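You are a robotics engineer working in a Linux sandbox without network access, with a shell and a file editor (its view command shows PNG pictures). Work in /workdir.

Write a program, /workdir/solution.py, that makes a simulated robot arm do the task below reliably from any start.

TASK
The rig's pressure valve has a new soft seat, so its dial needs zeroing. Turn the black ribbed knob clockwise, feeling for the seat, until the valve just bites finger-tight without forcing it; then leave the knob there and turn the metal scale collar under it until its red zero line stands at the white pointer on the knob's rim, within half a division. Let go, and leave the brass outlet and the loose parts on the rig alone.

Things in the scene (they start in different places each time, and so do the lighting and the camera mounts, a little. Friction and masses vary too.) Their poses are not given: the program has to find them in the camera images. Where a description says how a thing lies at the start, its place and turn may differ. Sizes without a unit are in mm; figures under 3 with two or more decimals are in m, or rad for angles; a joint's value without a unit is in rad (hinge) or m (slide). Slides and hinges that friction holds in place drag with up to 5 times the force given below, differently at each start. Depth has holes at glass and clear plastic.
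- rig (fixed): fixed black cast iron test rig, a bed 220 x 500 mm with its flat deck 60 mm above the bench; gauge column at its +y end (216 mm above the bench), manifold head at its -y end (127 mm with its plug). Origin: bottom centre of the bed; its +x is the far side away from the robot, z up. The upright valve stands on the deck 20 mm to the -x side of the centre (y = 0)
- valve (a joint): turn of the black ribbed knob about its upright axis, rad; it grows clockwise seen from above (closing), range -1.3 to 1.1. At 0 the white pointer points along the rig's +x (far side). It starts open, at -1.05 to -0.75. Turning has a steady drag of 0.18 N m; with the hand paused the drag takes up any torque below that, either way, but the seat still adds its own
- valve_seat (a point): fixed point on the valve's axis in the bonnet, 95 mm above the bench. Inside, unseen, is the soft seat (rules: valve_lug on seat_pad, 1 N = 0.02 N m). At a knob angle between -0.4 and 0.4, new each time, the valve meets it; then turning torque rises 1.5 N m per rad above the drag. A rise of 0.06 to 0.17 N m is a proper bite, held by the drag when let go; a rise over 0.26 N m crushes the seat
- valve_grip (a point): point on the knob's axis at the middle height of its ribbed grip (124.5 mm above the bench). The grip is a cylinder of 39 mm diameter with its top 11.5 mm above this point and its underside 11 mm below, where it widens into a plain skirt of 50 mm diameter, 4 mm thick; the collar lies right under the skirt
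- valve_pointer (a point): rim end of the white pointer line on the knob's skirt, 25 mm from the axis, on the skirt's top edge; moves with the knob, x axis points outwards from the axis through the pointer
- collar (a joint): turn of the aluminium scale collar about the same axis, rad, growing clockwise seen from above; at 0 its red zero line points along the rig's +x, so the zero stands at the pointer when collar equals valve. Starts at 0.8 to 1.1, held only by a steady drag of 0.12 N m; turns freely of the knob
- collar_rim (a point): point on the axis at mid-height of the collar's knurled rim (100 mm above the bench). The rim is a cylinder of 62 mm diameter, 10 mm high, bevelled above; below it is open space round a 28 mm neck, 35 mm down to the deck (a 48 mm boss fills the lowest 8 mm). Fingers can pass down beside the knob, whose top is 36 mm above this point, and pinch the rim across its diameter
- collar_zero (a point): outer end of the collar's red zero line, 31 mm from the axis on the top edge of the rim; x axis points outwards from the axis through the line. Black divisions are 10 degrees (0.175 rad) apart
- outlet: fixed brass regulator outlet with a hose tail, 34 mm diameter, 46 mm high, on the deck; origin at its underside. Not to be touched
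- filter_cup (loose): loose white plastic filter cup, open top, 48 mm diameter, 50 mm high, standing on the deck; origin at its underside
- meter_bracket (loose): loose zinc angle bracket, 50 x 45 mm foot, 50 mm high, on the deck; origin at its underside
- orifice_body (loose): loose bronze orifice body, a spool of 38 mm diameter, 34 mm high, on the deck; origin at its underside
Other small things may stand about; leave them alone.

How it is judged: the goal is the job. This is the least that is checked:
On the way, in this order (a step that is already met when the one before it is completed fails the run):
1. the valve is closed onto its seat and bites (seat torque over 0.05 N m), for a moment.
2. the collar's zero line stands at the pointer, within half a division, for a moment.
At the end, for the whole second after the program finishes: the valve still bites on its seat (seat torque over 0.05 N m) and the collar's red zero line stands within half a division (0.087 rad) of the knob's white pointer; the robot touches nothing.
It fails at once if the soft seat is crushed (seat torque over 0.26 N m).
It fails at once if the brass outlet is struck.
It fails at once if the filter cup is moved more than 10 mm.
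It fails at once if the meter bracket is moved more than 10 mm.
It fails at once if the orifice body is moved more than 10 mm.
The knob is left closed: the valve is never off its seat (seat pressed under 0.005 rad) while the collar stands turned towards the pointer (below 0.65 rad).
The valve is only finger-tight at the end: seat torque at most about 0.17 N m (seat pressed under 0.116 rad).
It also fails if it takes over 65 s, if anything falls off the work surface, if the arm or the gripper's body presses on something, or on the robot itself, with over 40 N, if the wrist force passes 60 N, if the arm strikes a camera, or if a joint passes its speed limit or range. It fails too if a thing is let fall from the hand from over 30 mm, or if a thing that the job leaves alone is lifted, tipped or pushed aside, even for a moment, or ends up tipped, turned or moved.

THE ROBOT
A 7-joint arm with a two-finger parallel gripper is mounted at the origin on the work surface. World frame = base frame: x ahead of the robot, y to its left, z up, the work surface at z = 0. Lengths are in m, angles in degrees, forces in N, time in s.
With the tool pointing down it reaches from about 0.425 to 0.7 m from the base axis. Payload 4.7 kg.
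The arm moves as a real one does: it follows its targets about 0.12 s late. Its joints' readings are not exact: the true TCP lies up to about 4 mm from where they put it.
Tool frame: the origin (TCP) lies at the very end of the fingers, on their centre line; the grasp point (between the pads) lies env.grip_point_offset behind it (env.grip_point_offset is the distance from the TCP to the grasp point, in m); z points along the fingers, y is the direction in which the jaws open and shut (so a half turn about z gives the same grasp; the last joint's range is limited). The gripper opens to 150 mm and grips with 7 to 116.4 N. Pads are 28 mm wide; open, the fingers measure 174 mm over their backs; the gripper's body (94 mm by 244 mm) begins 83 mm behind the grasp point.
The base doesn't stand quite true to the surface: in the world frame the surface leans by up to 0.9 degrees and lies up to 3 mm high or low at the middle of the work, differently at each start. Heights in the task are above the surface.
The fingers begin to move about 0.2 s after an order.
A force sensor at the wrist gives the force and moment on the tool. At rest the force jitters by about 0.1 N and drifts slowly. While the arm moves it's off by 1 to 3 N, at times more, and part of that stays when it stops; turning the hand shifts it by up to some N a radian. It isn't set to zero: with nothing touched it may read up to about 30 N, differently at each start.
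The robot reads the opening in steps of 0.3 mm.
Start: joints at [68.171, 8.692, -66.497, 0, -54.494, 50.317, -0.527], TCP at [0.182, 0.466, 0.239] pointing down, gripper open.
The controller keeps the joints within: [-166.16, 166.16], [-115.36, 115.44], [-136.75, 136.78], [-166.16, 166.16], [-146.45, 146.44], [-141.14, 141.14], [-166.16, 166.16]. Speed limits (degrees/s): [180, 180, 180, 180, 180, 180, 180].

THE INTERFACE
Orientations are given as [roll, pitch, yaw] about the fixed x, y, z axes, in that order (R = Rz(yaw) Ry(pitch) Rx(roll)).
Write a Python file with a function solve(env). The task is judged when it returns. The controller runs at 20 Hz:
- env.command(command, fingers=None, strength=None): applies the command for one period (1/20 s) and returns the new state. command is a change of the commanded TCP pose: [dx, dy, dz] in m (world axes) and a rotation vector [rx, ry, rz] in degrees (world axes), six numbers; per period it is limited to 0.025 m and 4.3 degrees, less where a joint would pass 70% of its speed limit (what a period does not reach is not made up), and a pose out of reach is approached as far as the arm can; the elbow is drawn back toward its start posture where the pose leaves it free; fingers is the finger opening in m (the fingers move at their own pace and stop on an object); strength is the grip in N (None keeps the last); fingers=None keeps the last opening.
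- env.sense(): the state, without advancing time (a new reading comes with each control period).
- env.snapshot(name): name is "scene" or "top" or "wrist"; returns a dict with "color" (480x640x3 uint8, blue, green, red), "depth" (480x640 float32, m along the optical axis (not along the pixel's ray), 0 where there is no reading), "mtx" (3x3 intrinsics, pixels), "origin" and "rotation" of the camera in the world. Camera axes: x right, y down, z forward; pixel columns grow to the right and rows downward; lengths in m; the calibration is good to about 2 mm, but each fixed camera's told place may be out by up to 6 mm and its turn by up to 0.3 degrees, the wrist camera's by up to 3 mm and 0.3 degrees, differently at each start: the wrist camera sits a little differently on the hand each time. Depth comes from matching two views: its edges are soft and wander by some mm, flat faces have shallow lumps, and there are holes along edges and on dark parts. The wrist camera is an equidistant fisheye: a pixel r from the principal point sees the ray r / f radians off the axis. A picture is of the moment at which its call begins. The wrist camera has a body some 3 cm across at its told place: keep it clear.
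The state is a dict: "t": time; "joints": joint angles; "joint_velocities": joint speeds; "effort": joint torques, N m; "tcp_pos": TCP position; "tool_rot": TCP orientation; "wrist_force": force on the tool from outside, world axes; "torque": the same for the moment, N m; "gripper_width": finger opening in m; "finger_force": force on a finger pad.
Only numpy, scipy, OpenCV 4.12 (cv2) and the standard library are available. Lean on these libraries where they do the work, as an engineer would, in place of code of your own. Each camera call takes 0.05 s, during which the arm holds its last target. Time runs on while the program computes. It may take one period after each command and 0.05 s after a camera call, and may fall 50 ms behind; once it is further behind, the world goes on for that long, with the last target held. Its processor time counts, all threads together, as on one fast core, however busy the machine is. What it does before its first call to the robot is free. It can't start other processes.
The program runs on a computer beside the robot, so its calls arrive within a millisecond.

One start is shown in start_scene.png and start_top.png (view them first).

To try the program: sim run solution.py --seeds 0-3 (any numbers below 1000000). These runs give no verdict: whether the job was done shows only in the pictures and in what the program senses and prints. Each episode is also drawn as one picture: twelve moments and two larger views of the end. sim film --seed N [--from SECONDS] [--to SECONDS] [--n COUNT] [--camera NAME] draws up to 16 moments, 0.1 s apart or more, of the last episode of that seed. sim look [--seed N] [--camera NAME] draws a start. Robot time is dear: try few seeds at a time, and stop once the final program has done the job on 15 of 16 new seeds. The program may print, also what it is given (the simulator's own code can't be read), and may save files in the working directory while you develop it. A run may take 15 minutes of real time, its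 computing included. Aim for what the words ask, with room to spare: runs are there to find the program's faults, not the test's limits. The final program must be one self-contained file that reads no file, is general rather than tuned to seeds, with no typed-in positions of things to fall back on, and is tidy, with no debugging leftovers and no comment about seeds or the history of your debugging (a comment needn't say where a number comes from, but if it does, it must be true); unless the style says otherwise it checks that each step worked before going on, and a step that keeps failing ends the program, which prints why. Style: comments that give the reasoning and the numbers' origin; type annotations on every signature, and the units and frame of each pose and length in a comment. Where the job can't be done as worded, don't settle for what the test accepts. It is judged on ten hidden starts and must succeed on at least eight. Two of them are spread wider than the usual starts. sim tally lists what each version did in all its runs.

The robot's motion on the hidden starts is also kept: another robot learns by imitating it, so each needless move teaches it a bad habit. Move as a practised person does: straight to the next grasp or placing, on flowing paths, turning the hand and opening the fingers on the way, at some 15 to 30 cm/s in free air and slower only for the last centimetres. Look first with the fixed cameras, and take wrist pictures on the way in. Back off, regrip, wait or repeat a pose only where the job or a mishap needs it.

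View /workdir/start_scene.png

View /workdir/start_top.png

```bash
cd /workdir; ls -la; sim --help; sim run --help; sim look --help; nproc; python3 -c "import cv2,scipy,numpy;print(cv2.__version__,scipy.__version__,numpy.__version__)"; python3 -c "import matplotlib"
```

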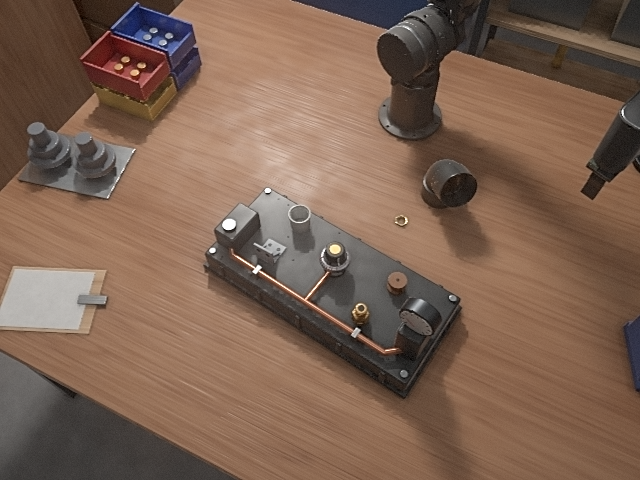

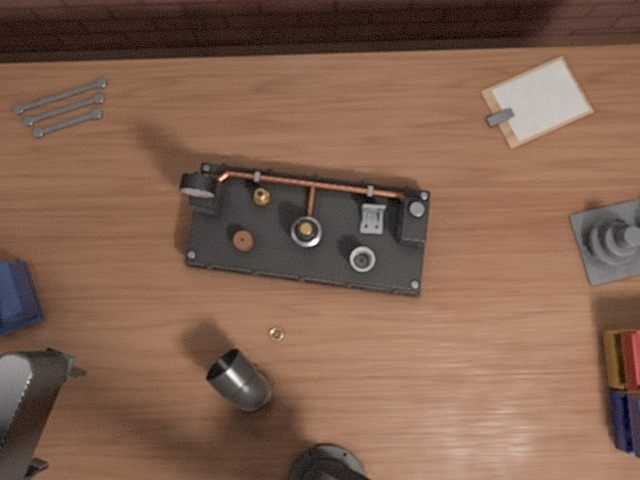

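```text
total 876
drwxr-xr-x  3 agent agent   4096 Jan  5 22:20 .
drwxr-xr-x 23 root  root    4096 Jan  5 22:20 ..
drwxr-xr-x  2 agent agent   4096 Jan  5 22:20 pics
-rw-r--r--  1 agent agent 438623 Jan  1  1970 start_scene.png
-rw-r--r--  1 agent agent 439077 Jan  1  1970 start_top.png
usage: sim [-h] {run,look,film,tally} ...

positional arguments:
  {run,look,film,tally}

options:
  -h, --help            show this help message and exit
usage: sim run [-h] [--seeds SEEDS] [--film] program

positional arguments:
  program

options:
  -h, --help     show this help message and exit
  --seeds SEEDS
  --film
usage: sim look [-h] [--seed SEED] [--camera CAMERA]

options:
  -h, --help       show this help message and exit
  --seed SEED
  --camera CAMERA
4
4.12.0 1.16.1 2.3.5
Traceback (most recent call last):
  File "<string>", line 1, in <module>
    import matplotlib
ModuleNotFoundError: No module named 'matplotlib'
```

```bash
cd /workdir; mkdir -p dev; cat > dev/p0.py <<'E'
import numpy as np, pickle, time
def solve(env):
    s=env.sense(); print(s, env.grip_point_offset)
    d={n:env.snapshot(n) for n in ("scene","top","wrist")}
    d['s']=s
    for n in ("scene","top","wrist"): print(n,d[n]['mtx'],d[n]['origin'],d[n]['rotation'])
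    pickle.dump(d,open('/workdir/dev/s_%d.pkl'%(time.time()*1000),'wb'))
E
sim run dev/p0.py --seeds 0-3; ls dev pics
```

```text
seed 0: ran (1.45 s)
  peaks (forces smoothed over 0.04 s; joint_speed as a share of its limit): {'wrist_N': 0.19, 'joint_speed': 0.0}
  printed:
    {'t': 0.0, 'joints': array([ 68.21743081,   9.07507619, -66.51023201,   0.2567004 ,
           -54.77290972,  50.0634843 ,  -0.53246026]), 'joint_velocities': array([-0.27989359, -0.09603298, -0.05707503, -0.03805615,  0.11318191,
            0.39556464,  0.01285059]), 'effort': array([-9.87202319e-02, -2.90594775e+01,  3.45626630e+01, -9.59560933e-01,
            2.67349791e+00,  2.74258711e-01,  1.28845960e-02]), 'tcp_pos': array([0.17917001, 0.46613371, 0.23462503]), 'tool_rot': array([ 179.74746715,   -0.41923091, -111.18436745]), 'wrist_force': array([  3.10508997,   5.98854744, -10.03212845]), 'torque': array([ 0.26292025, -0.03270584,  0.05889689]), 'finger_force': 0.0, 'gripper_width': 0.149838} 0.0115
    scene [[577.31839618   0.         323.83009097]
     [  0.         577.31839618 242.38878454]
     [  0.           0.           1.        ]] [1.0436918  0.23933293 1.13834863] [-150.12850749   -0.81429977  114.6613828 ]
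    top [[568.50680505   0.         311.05666229]
     [  0.         568.50680505 230.17597914]
     [  0.           0.           1.        ]] [ 0.32371071 -0.0059904   1.24254855] [-171.18475601    0.45873303  -89.37161846]
    wrist [[371.64829954   0.         317.12023208]
     [  0.         371.64829954 238.78293429]
     [  0.           0.           1.        ]] [0.21206947 0.5395072  0.43676511] [165.17703086   0.25038075 -21.13444404]
seed 1: ran (1.45 s)
  peaks (forces smoothed over 0.04 s; joint_speed as a share of its limit): {'wrist_N': 0.33, 'joint_speed': 0.0}
  printed:
    {'t': 0.0, 'joints': array([ 68.49134798,   9.0724341 , -66.51685975,   0.256876  ,
           -54.78390756,  50.36178048,  -0.53314577]), 'joint_velocities': array([-0.14814579, -0.00646081,  0.32611957,  0.1694869 ,  0.12405482,
            0.1779838 ,  0.09364191]), 'effort': array([-3.82766633e-01, -2.85585597e+01,  3.46191054e+01, -9.77299664e-01,
            2.81064854e+00,  1.61519778e-01,  1.27874130e-02]), 'tcp_pos': array([0.17620405, 0.46511642, 0.23459952]), 'tool_rot': array([ 179.74435857,   -0.73248914, -110.90834729]), 'wrist_force': array([ 0.89747533, -5.69439481, -2.58652439]), 'torque': array([ 0.01264289, -0.04292288,  0.07332736]), 'finger_force': 0.0, 'gripper_width': 0.149838} 0.0115
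    scene [[577.31839618   0.         323.83009097]
     [  0.         577.31839618 242.38878454]
     [  0.           0.           1.        ]] [1.04159304 0.27050736 1.12734333] [-150.67120122    0.27668703  116.81442064]
    top [[568.50680505   0.         311.05666229]
     [  0.         568.50680505 230.17597914]
     [  0.           0.           1.        ]] [0.33793047 0.02606356 1.22379497] [-171.62923038   -1.55467204  -89.16773354]
    wrist [[371.64829954   0.         317.12023208]
     [  0.         371.64829954 238.78293429]
     [  0.           0.           1.        ]] [0.20920657 0.53967652 0.43635241] [164.87464416   0.25390643 -20.86740121]
seed 2: ran (1.45 s)
  peaks (forces smoothed over 0.04 s; joint_speed as a share of its limit): {'wrist_N': 4.27, 'joint_speed': 0.02}
  printed:
    {'t': 0.0, 'joints': array([ 68.15153194,   9.12403804, -67.12870576,   0.25828731,
           -54.7916838 ,  50.10695838,  -0.53445645]), 'joint_velocities': array([ 0.1465311 , -0.68311702,  1.15956121, -0.28650267,  0.51982175,
            1.08410544,  0.02615734]), 'effort': array([-3.22917799e-02, -2.91600682e+01,  2.27431034e+01, -9.51053411e-01,
            2.62030680e+00,  2.22368937e-01, -2.17008394e-03]), 'tcp_pos': array([0.17814528, 0.46206683, 0.22939239]), 'tool_rot': array([ 179.73833206,   -1.14884975, -111.24748786]), 'wrist_force': array([-0.2319757 , -2.18197379, -8.60539948]), 'torque': array([-0.04173243, -0.11187497,  0.02745225]), 'finger_force': 0.0, 'gripper_width': 0.149838} 0.0115
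    scene [[577.31839618   0.         323.83009097]
     [  0.         577.31839618 242.38878454]
     [  0.           0.           1.        ]] [1.01292704 0.26330514 1.13184807] [-151.15725358   -1.12735121  117.53318031]
    top [[568.50680505   0.         311.05666229]
     [  0.         568.50680505 230.17597914]
     [  0.           0.           1.        ]] [ 0.31732835 -0.01632233  1.22176208] [-171.08579555    2.35490196  -89.86121766]
    wrist [[371.64829954   0.         317.12023208]
     [  0.         371.64829954 238.78293429]
     [  0.           0.           1.        ]] [0.21223313 0.53810247 0.43184127] [164.67849728   0.25604231 -21.20299672]
seed 3: ran (1.45 s)
  peaks (forces smoothed over 0.04 s; joint_speed as a share of its limit): {'wrist_N': 0.26, 'joint_speed': 0.0}
  printed:
    {'t': 0.0, 'joints': array([ 67.85196118,   9.07672298, -66.51585136,   0.25514518,
           -54.77033786,  50.06679191,  -0.53252316]), 'joint_velocities': array([-0.11131212,  0.0993456 ,  0.04517124, -0.18431481, -0.11333589,
           -0.05536286,  0.00410379]), 'effort': array([ 3.96531217e-01, -2.91245565e+01,  3.45847137e+01, -8.98744210e-01,
            2.65330817e+00,  3.04934574e-01,  1.53300477e-02]), 'tcp_pos': array([0.18213754, 0.46494419, 0.23457105]), 'tool_rot': array([ 179.74889022,   -0.42724782, -111.55016857]), 'wrist_force': array([ 2.82216991, -0.01544362,  0.2555547 ]), 'torque': array([-0.00561428, -0.03959009,  0.01232472]), 'finger_force': 0.0, 'gripper_width': 0.149838} 0.0115
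    scene [[577.31839618   0.         323.83009097]
     [  0.         577.31839618 242.38878454]
     [  0.           0.           1.        ]] [1.0160593  0.26996777 1.13565069] [-150.55408017    0.35501066  117.84161117]
    top [[568.50680505   0.         311.05666229]
     [  0.         568.50680505 230.17597914]
     [  0.           0.           1.        ]] [ 0.33080661 -0.01252719  1.25111374] [-172.65653786    0.49044919  -89.14316108]
    wrist [[371.64829954   0.         317.12023208]
     [  0.         371.64829954 238.78293429]
     [  0.           0.           1.        ]] [0.21551367 0.53813705 0.43674149] [165.17512623   0.25016379 -21.50179477]
4 run
dev:
p0.py
s_1799187852601.pkl
s_1799187852626.pkl
s_1799187852674.pkl
s_1799187852689.pkl

pics:
```

```bash
cd /workdir; cat > dev/v0.py <<'E'
import numpy as np, pickle, glob, cv2
from scipy.spatial.transform import Rotation as R
rows=[]
for f in sorted(glob.glob('dev/s_*.pkl')):
    d=pickle.load(open(f,'rb')); row=[]
    for n in ('top','scene'):
        c=d[n];K=c['mtx'];v,u=np.mgrid[:480,:640]
        P=np.dstack([(u-K[0,2])/K[0,0],(v-K[1,2])/K[1,1],np.ones_like(u)])*c['depth'][...,None]
        P=P@R.from_euler('xyz',c['rotation'],degrees=True).as_matrix().T+c['origin']
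        h=cv2.applyColorMap(np.clip((P[...,2]+.02)/.2*255,0,255).astype('u1'),cv2.COLORMAP_TURBO);h[c['depth']==0]=0
        row+=[c['color'],h] if n=='top' else [h]
    rows.append(np.hstack(row))
    s=d['s'];Rt=R.from_euler('xyz',s['tool_rot'],degrees=True);c=d['wrist']
    print(Rt.inv().apply(c['origin']-s['tcp_pos']),(Rt.inv()*R.from_euler('xyz',c['rotation'],degrees=True)).as_matrix().round(3))
cv2.imwrite('dev/a.png',np.vstack(rows))
cv2.imwrite('dev/b.png',d['wrist']['color'])
E
python3 dev/v0.py
```

View /workdir/dev/a.png

View /workdir/dev/b.png

```text
[-0.07884239 -0.00331603 -0.2027942 ] [[-0.001  0.969  0.249]
 [-1.    -0.001 -0.   ]
 [-0.    -0.249  0.969]]
[-0.07914456 -0.00328354 -0.20409386] [[-0.001  0.97   0.245]
 [-1.    -0.001 -0.   ]
 [-0.    -0.245  0.97 ]]
[-0.07882621 -0.00326944 -0.20278014] [[-0.001  0.969  0.249]
 [-1.    -0.001 -0.   ]
 [-0.    -0.249  0.969]]
[-0.07882278 -0.00326766 -0.20273862] [[-0.001  0.969  0.249]
 [-1.    -0.001 -0.   ]
 [-0.    -0.249  0.969]]
```

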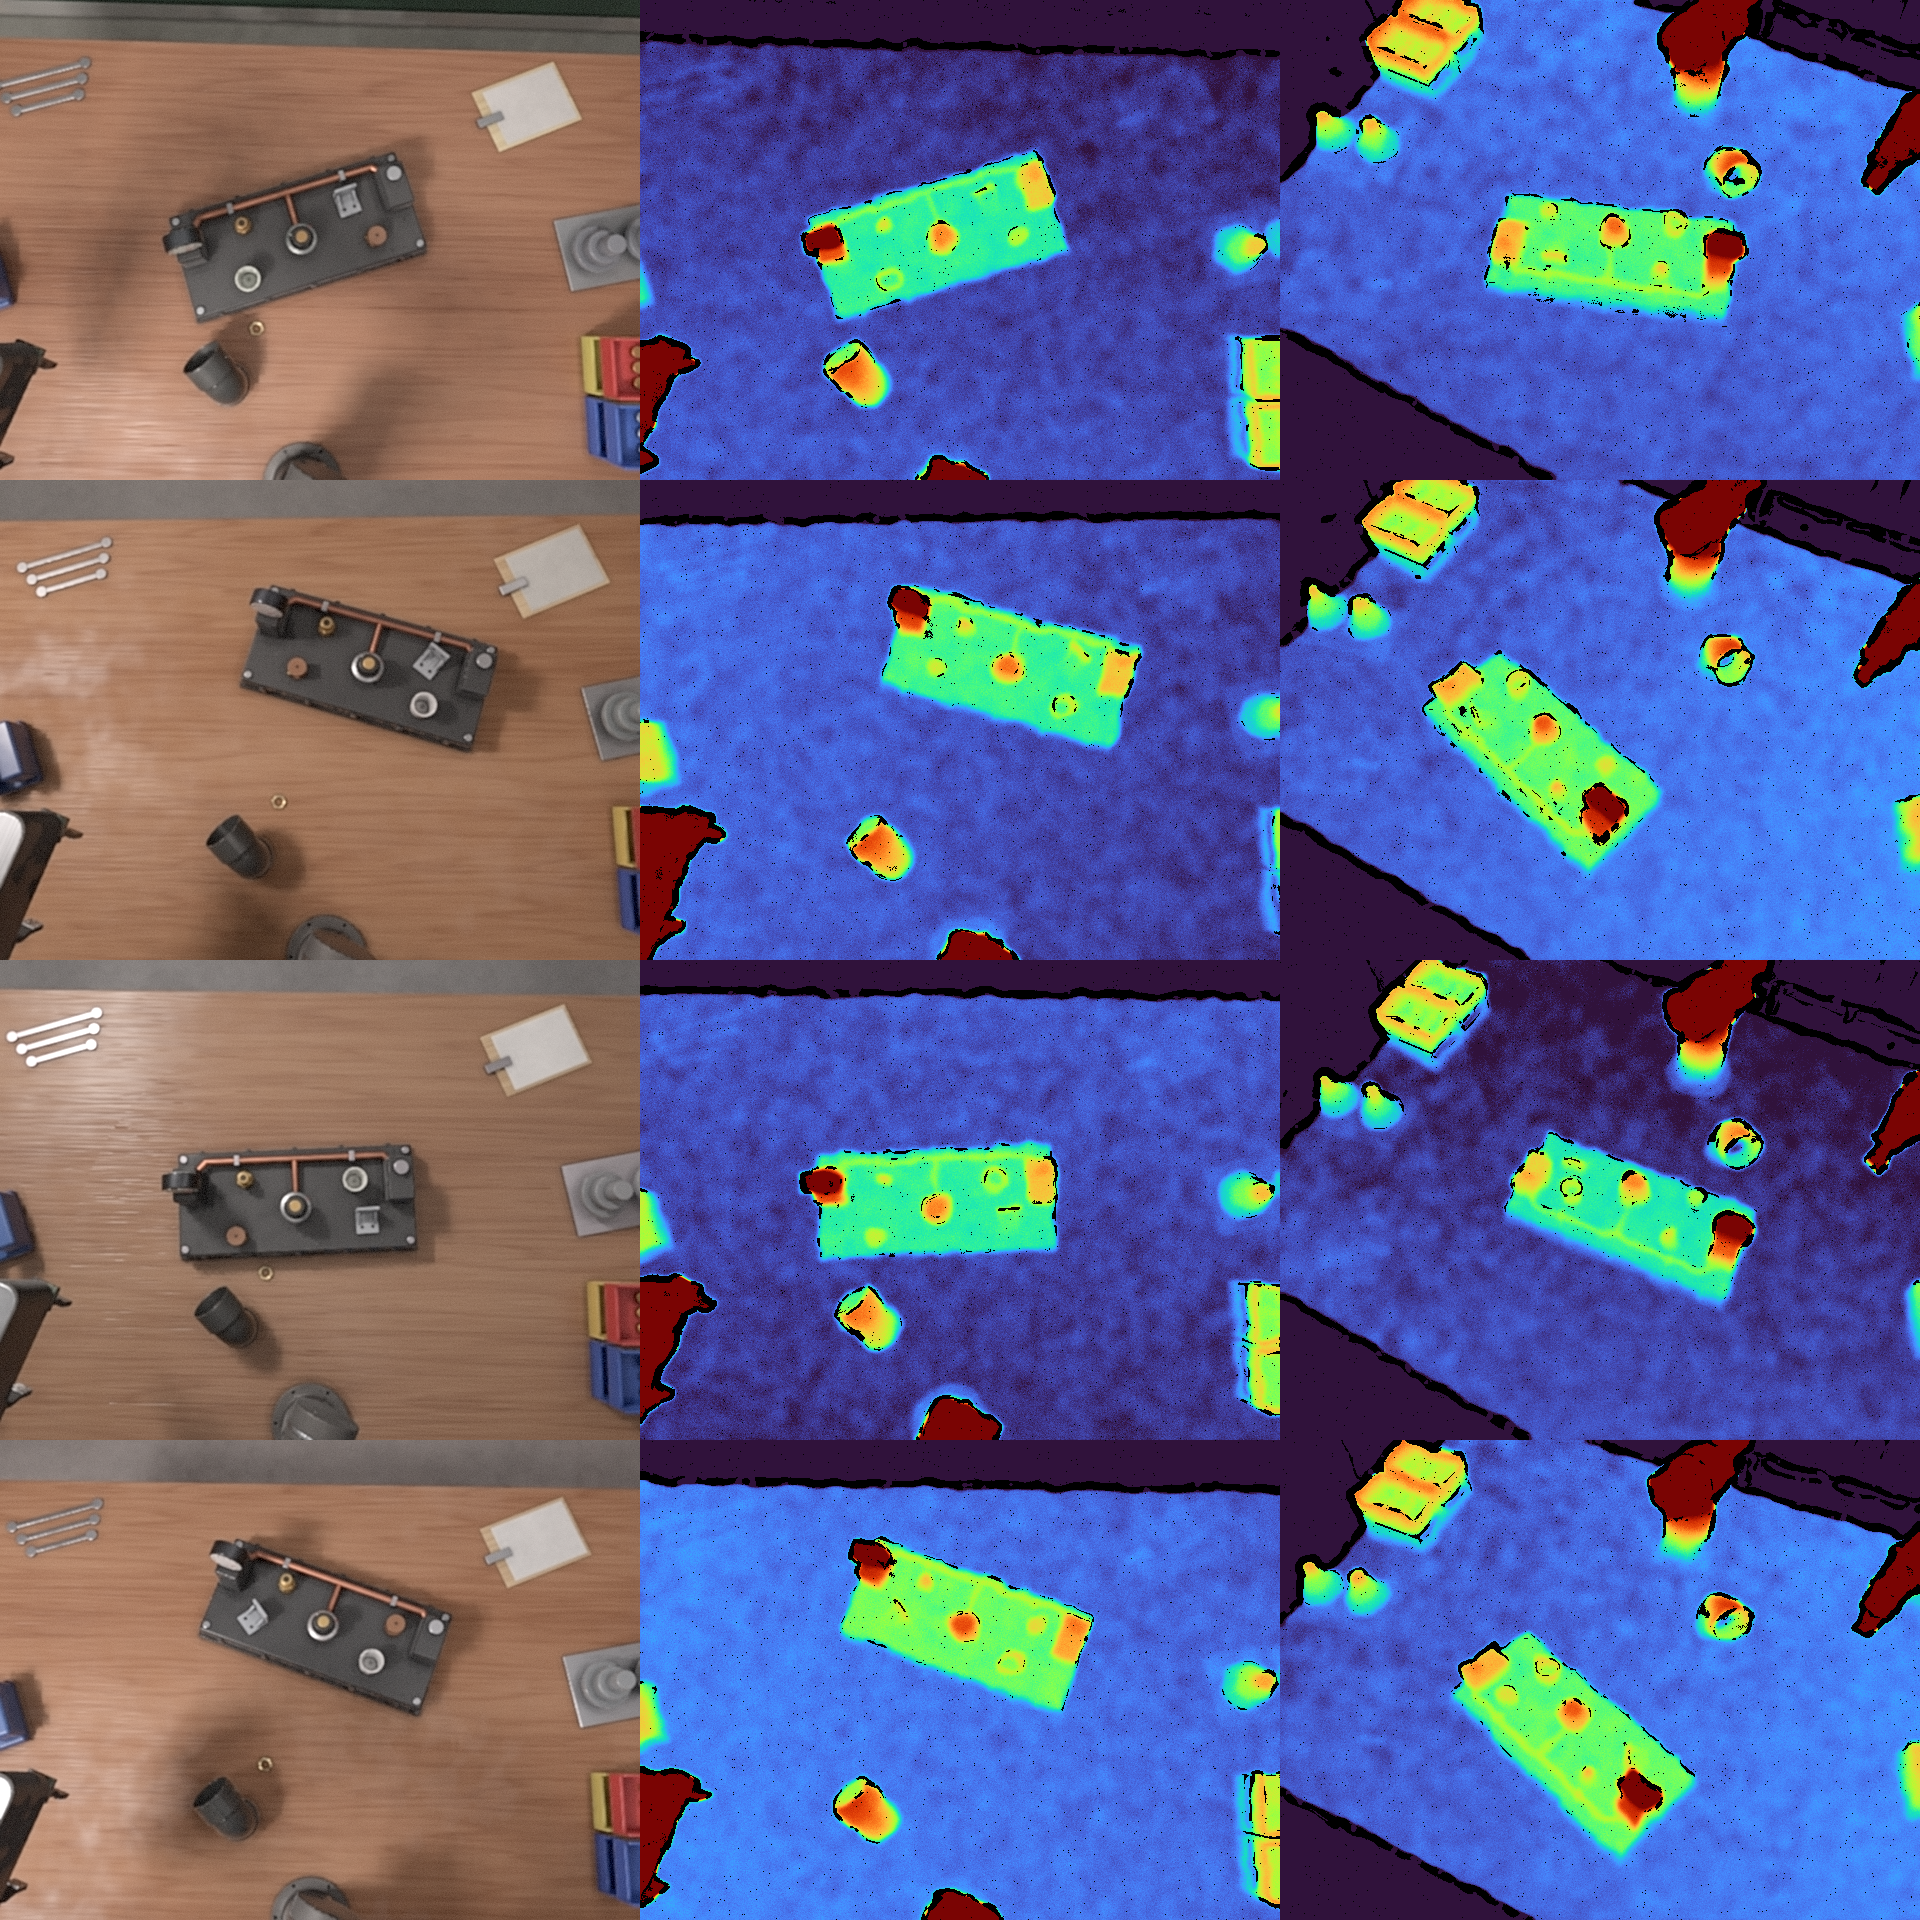

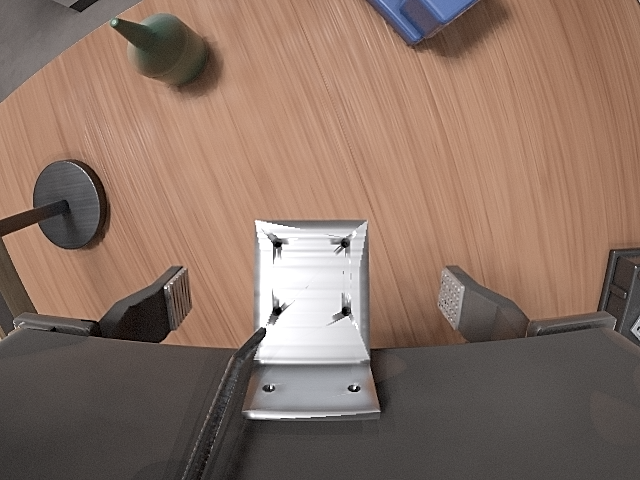

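```bash
cd /workdir; cat > dev/base.py <<'E'
import numpy as np, pickle, time, cv2
from scipy.spatial.transform import Rotation as R
def cloud(c,step=2):
    K=c['mtx'];v,u=np.mgrid[:480:step,:640:step];d=c['depth'][::step,::step]
    P=np.dstack([(u-K[0,2])/K[0,0],(v-K[1,2])/K[1,1],np.ones_like(u)])*d[...,None]
    return P[d>0]@R.from_euler('xyz',c['rotation'],degrees=True).as_matrix().T+c['origin']
def plane(P,z0,bands):
    A=np.c_[P[:,:2],np.ones(len(P))];c=np.array([0,0,z0])
    for b in bands:
        m=abs(A@c-P[:,2])<b;c=np.linalg.lstsq(A[m],P[m,2],rcond=None)[0]
    return c
def rig(c):
    P=cloud(c);P=P[(P[:,0]>.15)&(P[:,0]<1)&(abs(P[:,1])<.55)]
    pl=plane(P[::5],0,(.03,.012,.006));h=P[:,2]-P[:,:2]@pl[:2]-pl[2]
    Q=P[(h>.045)&(h<.08)];ij=((Q[:,:2]-[.15,-.55])/.006).astype(int)
    g=np.zeros((145,185),'u1');g[ij[:,0],ij[:,1]]=1
    g=cv2.morphologyEx(cv2.morphologyEx(g,cv2.MORPH_CLOSE,np.ones((2,2))),cv2.MORPH_OPEN,np.ones((3,3)))
    n,l,st,_=cv2.connectedComponentsWithStats(g);k=1+st[1:,4].argmax()
    ce,sz,a=cv2.minAreaRect(Q[l[ij[:,0],ij[:,1]]==k,:2].astype('f4'))
    if sz[0]>sz[1]:a+=90
    a=np.radians((a+90)%180-90);v=np.array(ce)-.02*np.array([np.cos(a),np.sin(a)])
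    m=(np.linalg.norm(P[:,:2]-v,axis=1)<.045)&(h>.12)
    v2=P[m,:2].mean(0);print(sz,np.degrees(a),v,v2,m.sum(),pl,v2@pl[:2]+pl[2])
    return np.r_[v2,v2@pl[:2]+pl[2]],a,pl
class Arm:
    def __init__(s,env):
        s.env=env;s.s=env.sense();s.p=s.s['tcp_pos'].copy();s.r=R.from_euler('xyz',s.s['tool_rot'],degrees=True);s.log=[];s.tag=''
    def step(s,p,r,f=None,g=None):
        s.s=s.env.command(np.r_[p-s.p,(r*s.r.inv()).as_rotvec(degrees=True)],f,g);s.p=np.array(p);s.r=r
        s.log.append(dict(s.s,cp=s.p,cr=r.as_euler('xyz',degrees=True),tag=s.tag))
    def go(s,p,r,T,f=None,g=None):
        p0,r0=s.p,s.r;w=(r*r0.inv()).as_rotvec();n=int(T*20)
        for i in range(1,n+1):
            u=i/n;u=u*u*(3-2*u);s.step(p0+(p-p0)*u,R.from_rotvec(w*u)*r0,f,g)
def down(a):return R.from_euler('xyz',[np.pi,0,a+np.pi])
E
cat dev/base.py - > dev/p1.py <<'E'
def solve(env):
    d={n:env.snapshot(n) for n in ("scene","top")}
    rig(d['scene']);v,a,pl=rig(d['top']);A=Arm(env);e=np.array([np.cos(a),np.sin(a),0]);W=[]
    A.go(A.p+[0.05,-.1,.04],A.r,.8,.07)
    for back,z,T in((.09,.24,2.5),(.07,.19,.7),(.065,.16,.5),(0,.22,.8)):
        A.go(v-back*e+[0,0,z],down(a),T);A.go(A.p,A.r,.5)
        print(A.p-A.s['tcp_pos'],A.r.as_euler('xyz',degrees=True),A.s['tool_rot'],A.s['joints'].round(),A.s['wrist_force'],A.s['torque'])
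        W.append(dict(env.snapshot('wrist'),s=A.s))
    pickle.dump(dict(d,W=W,v=v,a=a,log=A.log),open('/workdir/dev/w_%d.pkl'%(v[0]*10000),'wb'))
E
sim run dev/p1.py --seeds 0-2
cat > dev/v1.py <<'E'
import numpy as np, pickle, glob, cv2
rows=[]
for f in sorted(glob.glob('dev/w_*.pkl')):
    d=pickle.load(open(f,'rb'))
    rows.append(np.hstack([cv2.resize(w['color'][90:250,230:390],None,fx=3,fy=3,interpolation=cv2.INTER_CUBIC) for w in d['W']]))
w=d['W'][1]
h=cv2.applyColorMap(np.clip((w['depth']-.2)/.2*255,0,255).astype('u1'),cv2.COLORMAP_TURBO)
rows.append(np.hstack([w['color'],h,d['W'][3]['color']]))
cv2.imwrite('dev/a.png',np.vstack(rows))
E
python3 dev/v1.py
```

View /workdir/dev/a.png

```text
seed 0: ran (8.9 s)
  peaks (forces smoothed over 0.04 s; joint_speed as a share of its limit): {'wrist_N': 4.49, 'joint_speed': 0.2}
  printed:
    (0.49800676107406616, 0.22699007391929626) -18.699913024902344 [ 0.59627758 -0.01508535] [ 0.59572903 -0.0174677 ] 62 [-0.00177054  0.01186558  0.00704333] 0.005781296221696677
    (0.4930000603199005, 0.22210070490837097) -19.414749145507812 [ 0.59347687 -0.01474075] [ 0.58676493 -0.0176435 ] 89 [-0.00287586  0.00692254  0.00968841] 0.007878823015964681
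    [-0.00239017 -0.00099278 -0.00387331] [180.           0.         160.58525085] [-179.72837613    0.42725515  160.60196398] [  1.   9. -64.  -0. -54.  52.  21.] [  5.12119467   2.06965913 -10.29018183] [ 0.13548108 -0.23016337  0.01675708]
    [-0.00248279  0.00058551 -0.0040293 ] [-180.            0.          160.58525085] [-179.72385311    0.43852249  160.45333259] [  0.  12. -68.  -0. -52.  47.  20.] [  4.87722571   3.03755041 -10.15749905] [ 0.18282012 -0.20423994  0.03278988]
    [-0.00252925  0.00061929 -0.00389758] [-180.            0.          160.58525085] [-179.71599978    0.43684082  160.45830861] [  0.  13. -71.  -0. -51.  45.  20.] [ 5.09998299  3.10884798 -9.98101305] [ 0.19543944 -0.21278201  0.03612731]
    [-0.00264984  0.00013722 -0.00340773] [-180.            0.          160.58525085] [-179.77866576    0.43021312  160.46979813] [ -2.  23. -52.  -0. -49.  57.  18.] [  5.16218724   3.07510313 -10.00562934] [ 0.18577787 -0.20589034  0.01331845]
seed 1: ran (8.9 s)
  peaks (forces smoothed over 0.04 s; joint_speed as a share of its limit): {'wrist_N': 5.02, 'joint_speed': 0.22}
  printed:
    (0.2188718467950821, 0.49236685037612915) 18.39181900024414 [0.50242847 0.01692389] [0.50108985 0.0160997 ] 53 [-0.01096616  0.00012723  0.00879374] 0.003300757223600865
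    (0.21903280913829803, 0.5006504654884338) 18.230100631713867 [0.48705211 0.01994968] [0.4887918  0.01669046] 89 [-0.01208109  0.00357692 -0.001348  ] -0.007193435159396652
    [-0.0051488  -0.00014943 -0.00376868] [ 180.            0.         -161.76989937] [-179.75041514    0.69504054 -162.22821746] [ -2.  -6. -81.   0. -60.  45. -20.] [-0.48451958 -5.84162545 -2.69916144] [-0.05732496 -0.03501398  0.08823837]
    [-0.00554949 -0.00074359 -0.00393722] [ 180.            0.         -161.76989937] [-179.74432136    0.75156578 -162.1521499 ] [ -1.  -4. -85.   0. -57.  40. -19.] [-0.2797198  -6.03712489 -2.31149092] [-0.04434165 -0.02270797  0.07264525]
    [-0.00556998 -0.0007612  -0.00384924] [ 180.            0.         -161.76989937] [-179.74828092    0.74667111 -162.15223095] [ -1.  -3. -89.   0. -56.  38. -19.] [-0.43038692 -5.88987425 -2.4470669 ] [-0.04899862 -0.01230976  0.09143937]
    [-0.00487914 -0.00100904 -0.00356673] [ 180.            0.         -161.76989937] [-179.80851408    0.66037954 -162.14739779] [  2.   7. -72.   0. -54.  47. -16.] [-0.60458004 -6.12809028 -2.63845049] [-0.05934259 -0.00531644  0.10181225]
seed 2: ran (8.9 s)
  peaks (forces smoothed over 0.04 s; joint_speed as a share of its limit): {'wrist_N': 5.83, 'joint_speed': 0.24}
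  printed:
    (0.49356624484062195, 0.2209569662809372) -16.44727325439453 [ 0.58094084 -0.07298952] [ 0.57710267 -0.0762875 ] 59 [0.00071544 0.01311407 0.00579575] 0.005208197416329102
    (0.4962829053401947, 0.22669526934623718) -16.402381896972656 [ 0.58256951 -0.0804632 ] [ 0.57555587 -0.08231613] 76 [ 0.00325945  0.01090556 -0.00347845] -0.0025001604455948886
    [-0.00312644 -0.00471086 -0.00805388] [180.          0.        163.5976181] [-179.72838971    0.90990232  163.76807208] [ -6.   7. -67.  -0. -55.  50.  10.] [-0.7390586  -1.939483   -5.90466636] [-2.65050655e-02  3.80557339e-02 -5.18093008e-05]
    [-0.00303856 -0.00241831 -0.00821804] [180.          0.        163.5976181] [-179.71802058    0.93305263  163.53382578] [ -7.  10. -71.  -0. -53.  46.  10.] [-0.69360043 -1.6763719  -6.04679166] [ 0.01082586  0.04146008 -0.01334045]
    [-0.00304616 -0.00241513 -0.00806637] [180.          0.        163.5976181] [-179.71284905    0.92521162  163.53974191] [ -7.  11. -74.  -0. -51.  43.   9.] [-0.56542386 -1.51648599 -5.97927961] [0.00931743 0.04147421 0.00272144]
    [-0.00291531 -0.00290672 -0.0075963 ] [180.          0.        163.5976181] [-179.75887677    0.88371788  163.5549198 ] [ -8.  21. -54.  -0. -49.  55.   8.] [-0.61891259 -1.52971672 -6.02667099] [0.02131832 0.03668487 0.0141446 ]
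seed 0 drawn, picture: /workdir/pics/film_7_0.png
seed 1 drawn, picture: /workdir/pics/film_7_1.png
seed 2 drawn, picture: /workdir/pics/film_7_2.png
3 run
```

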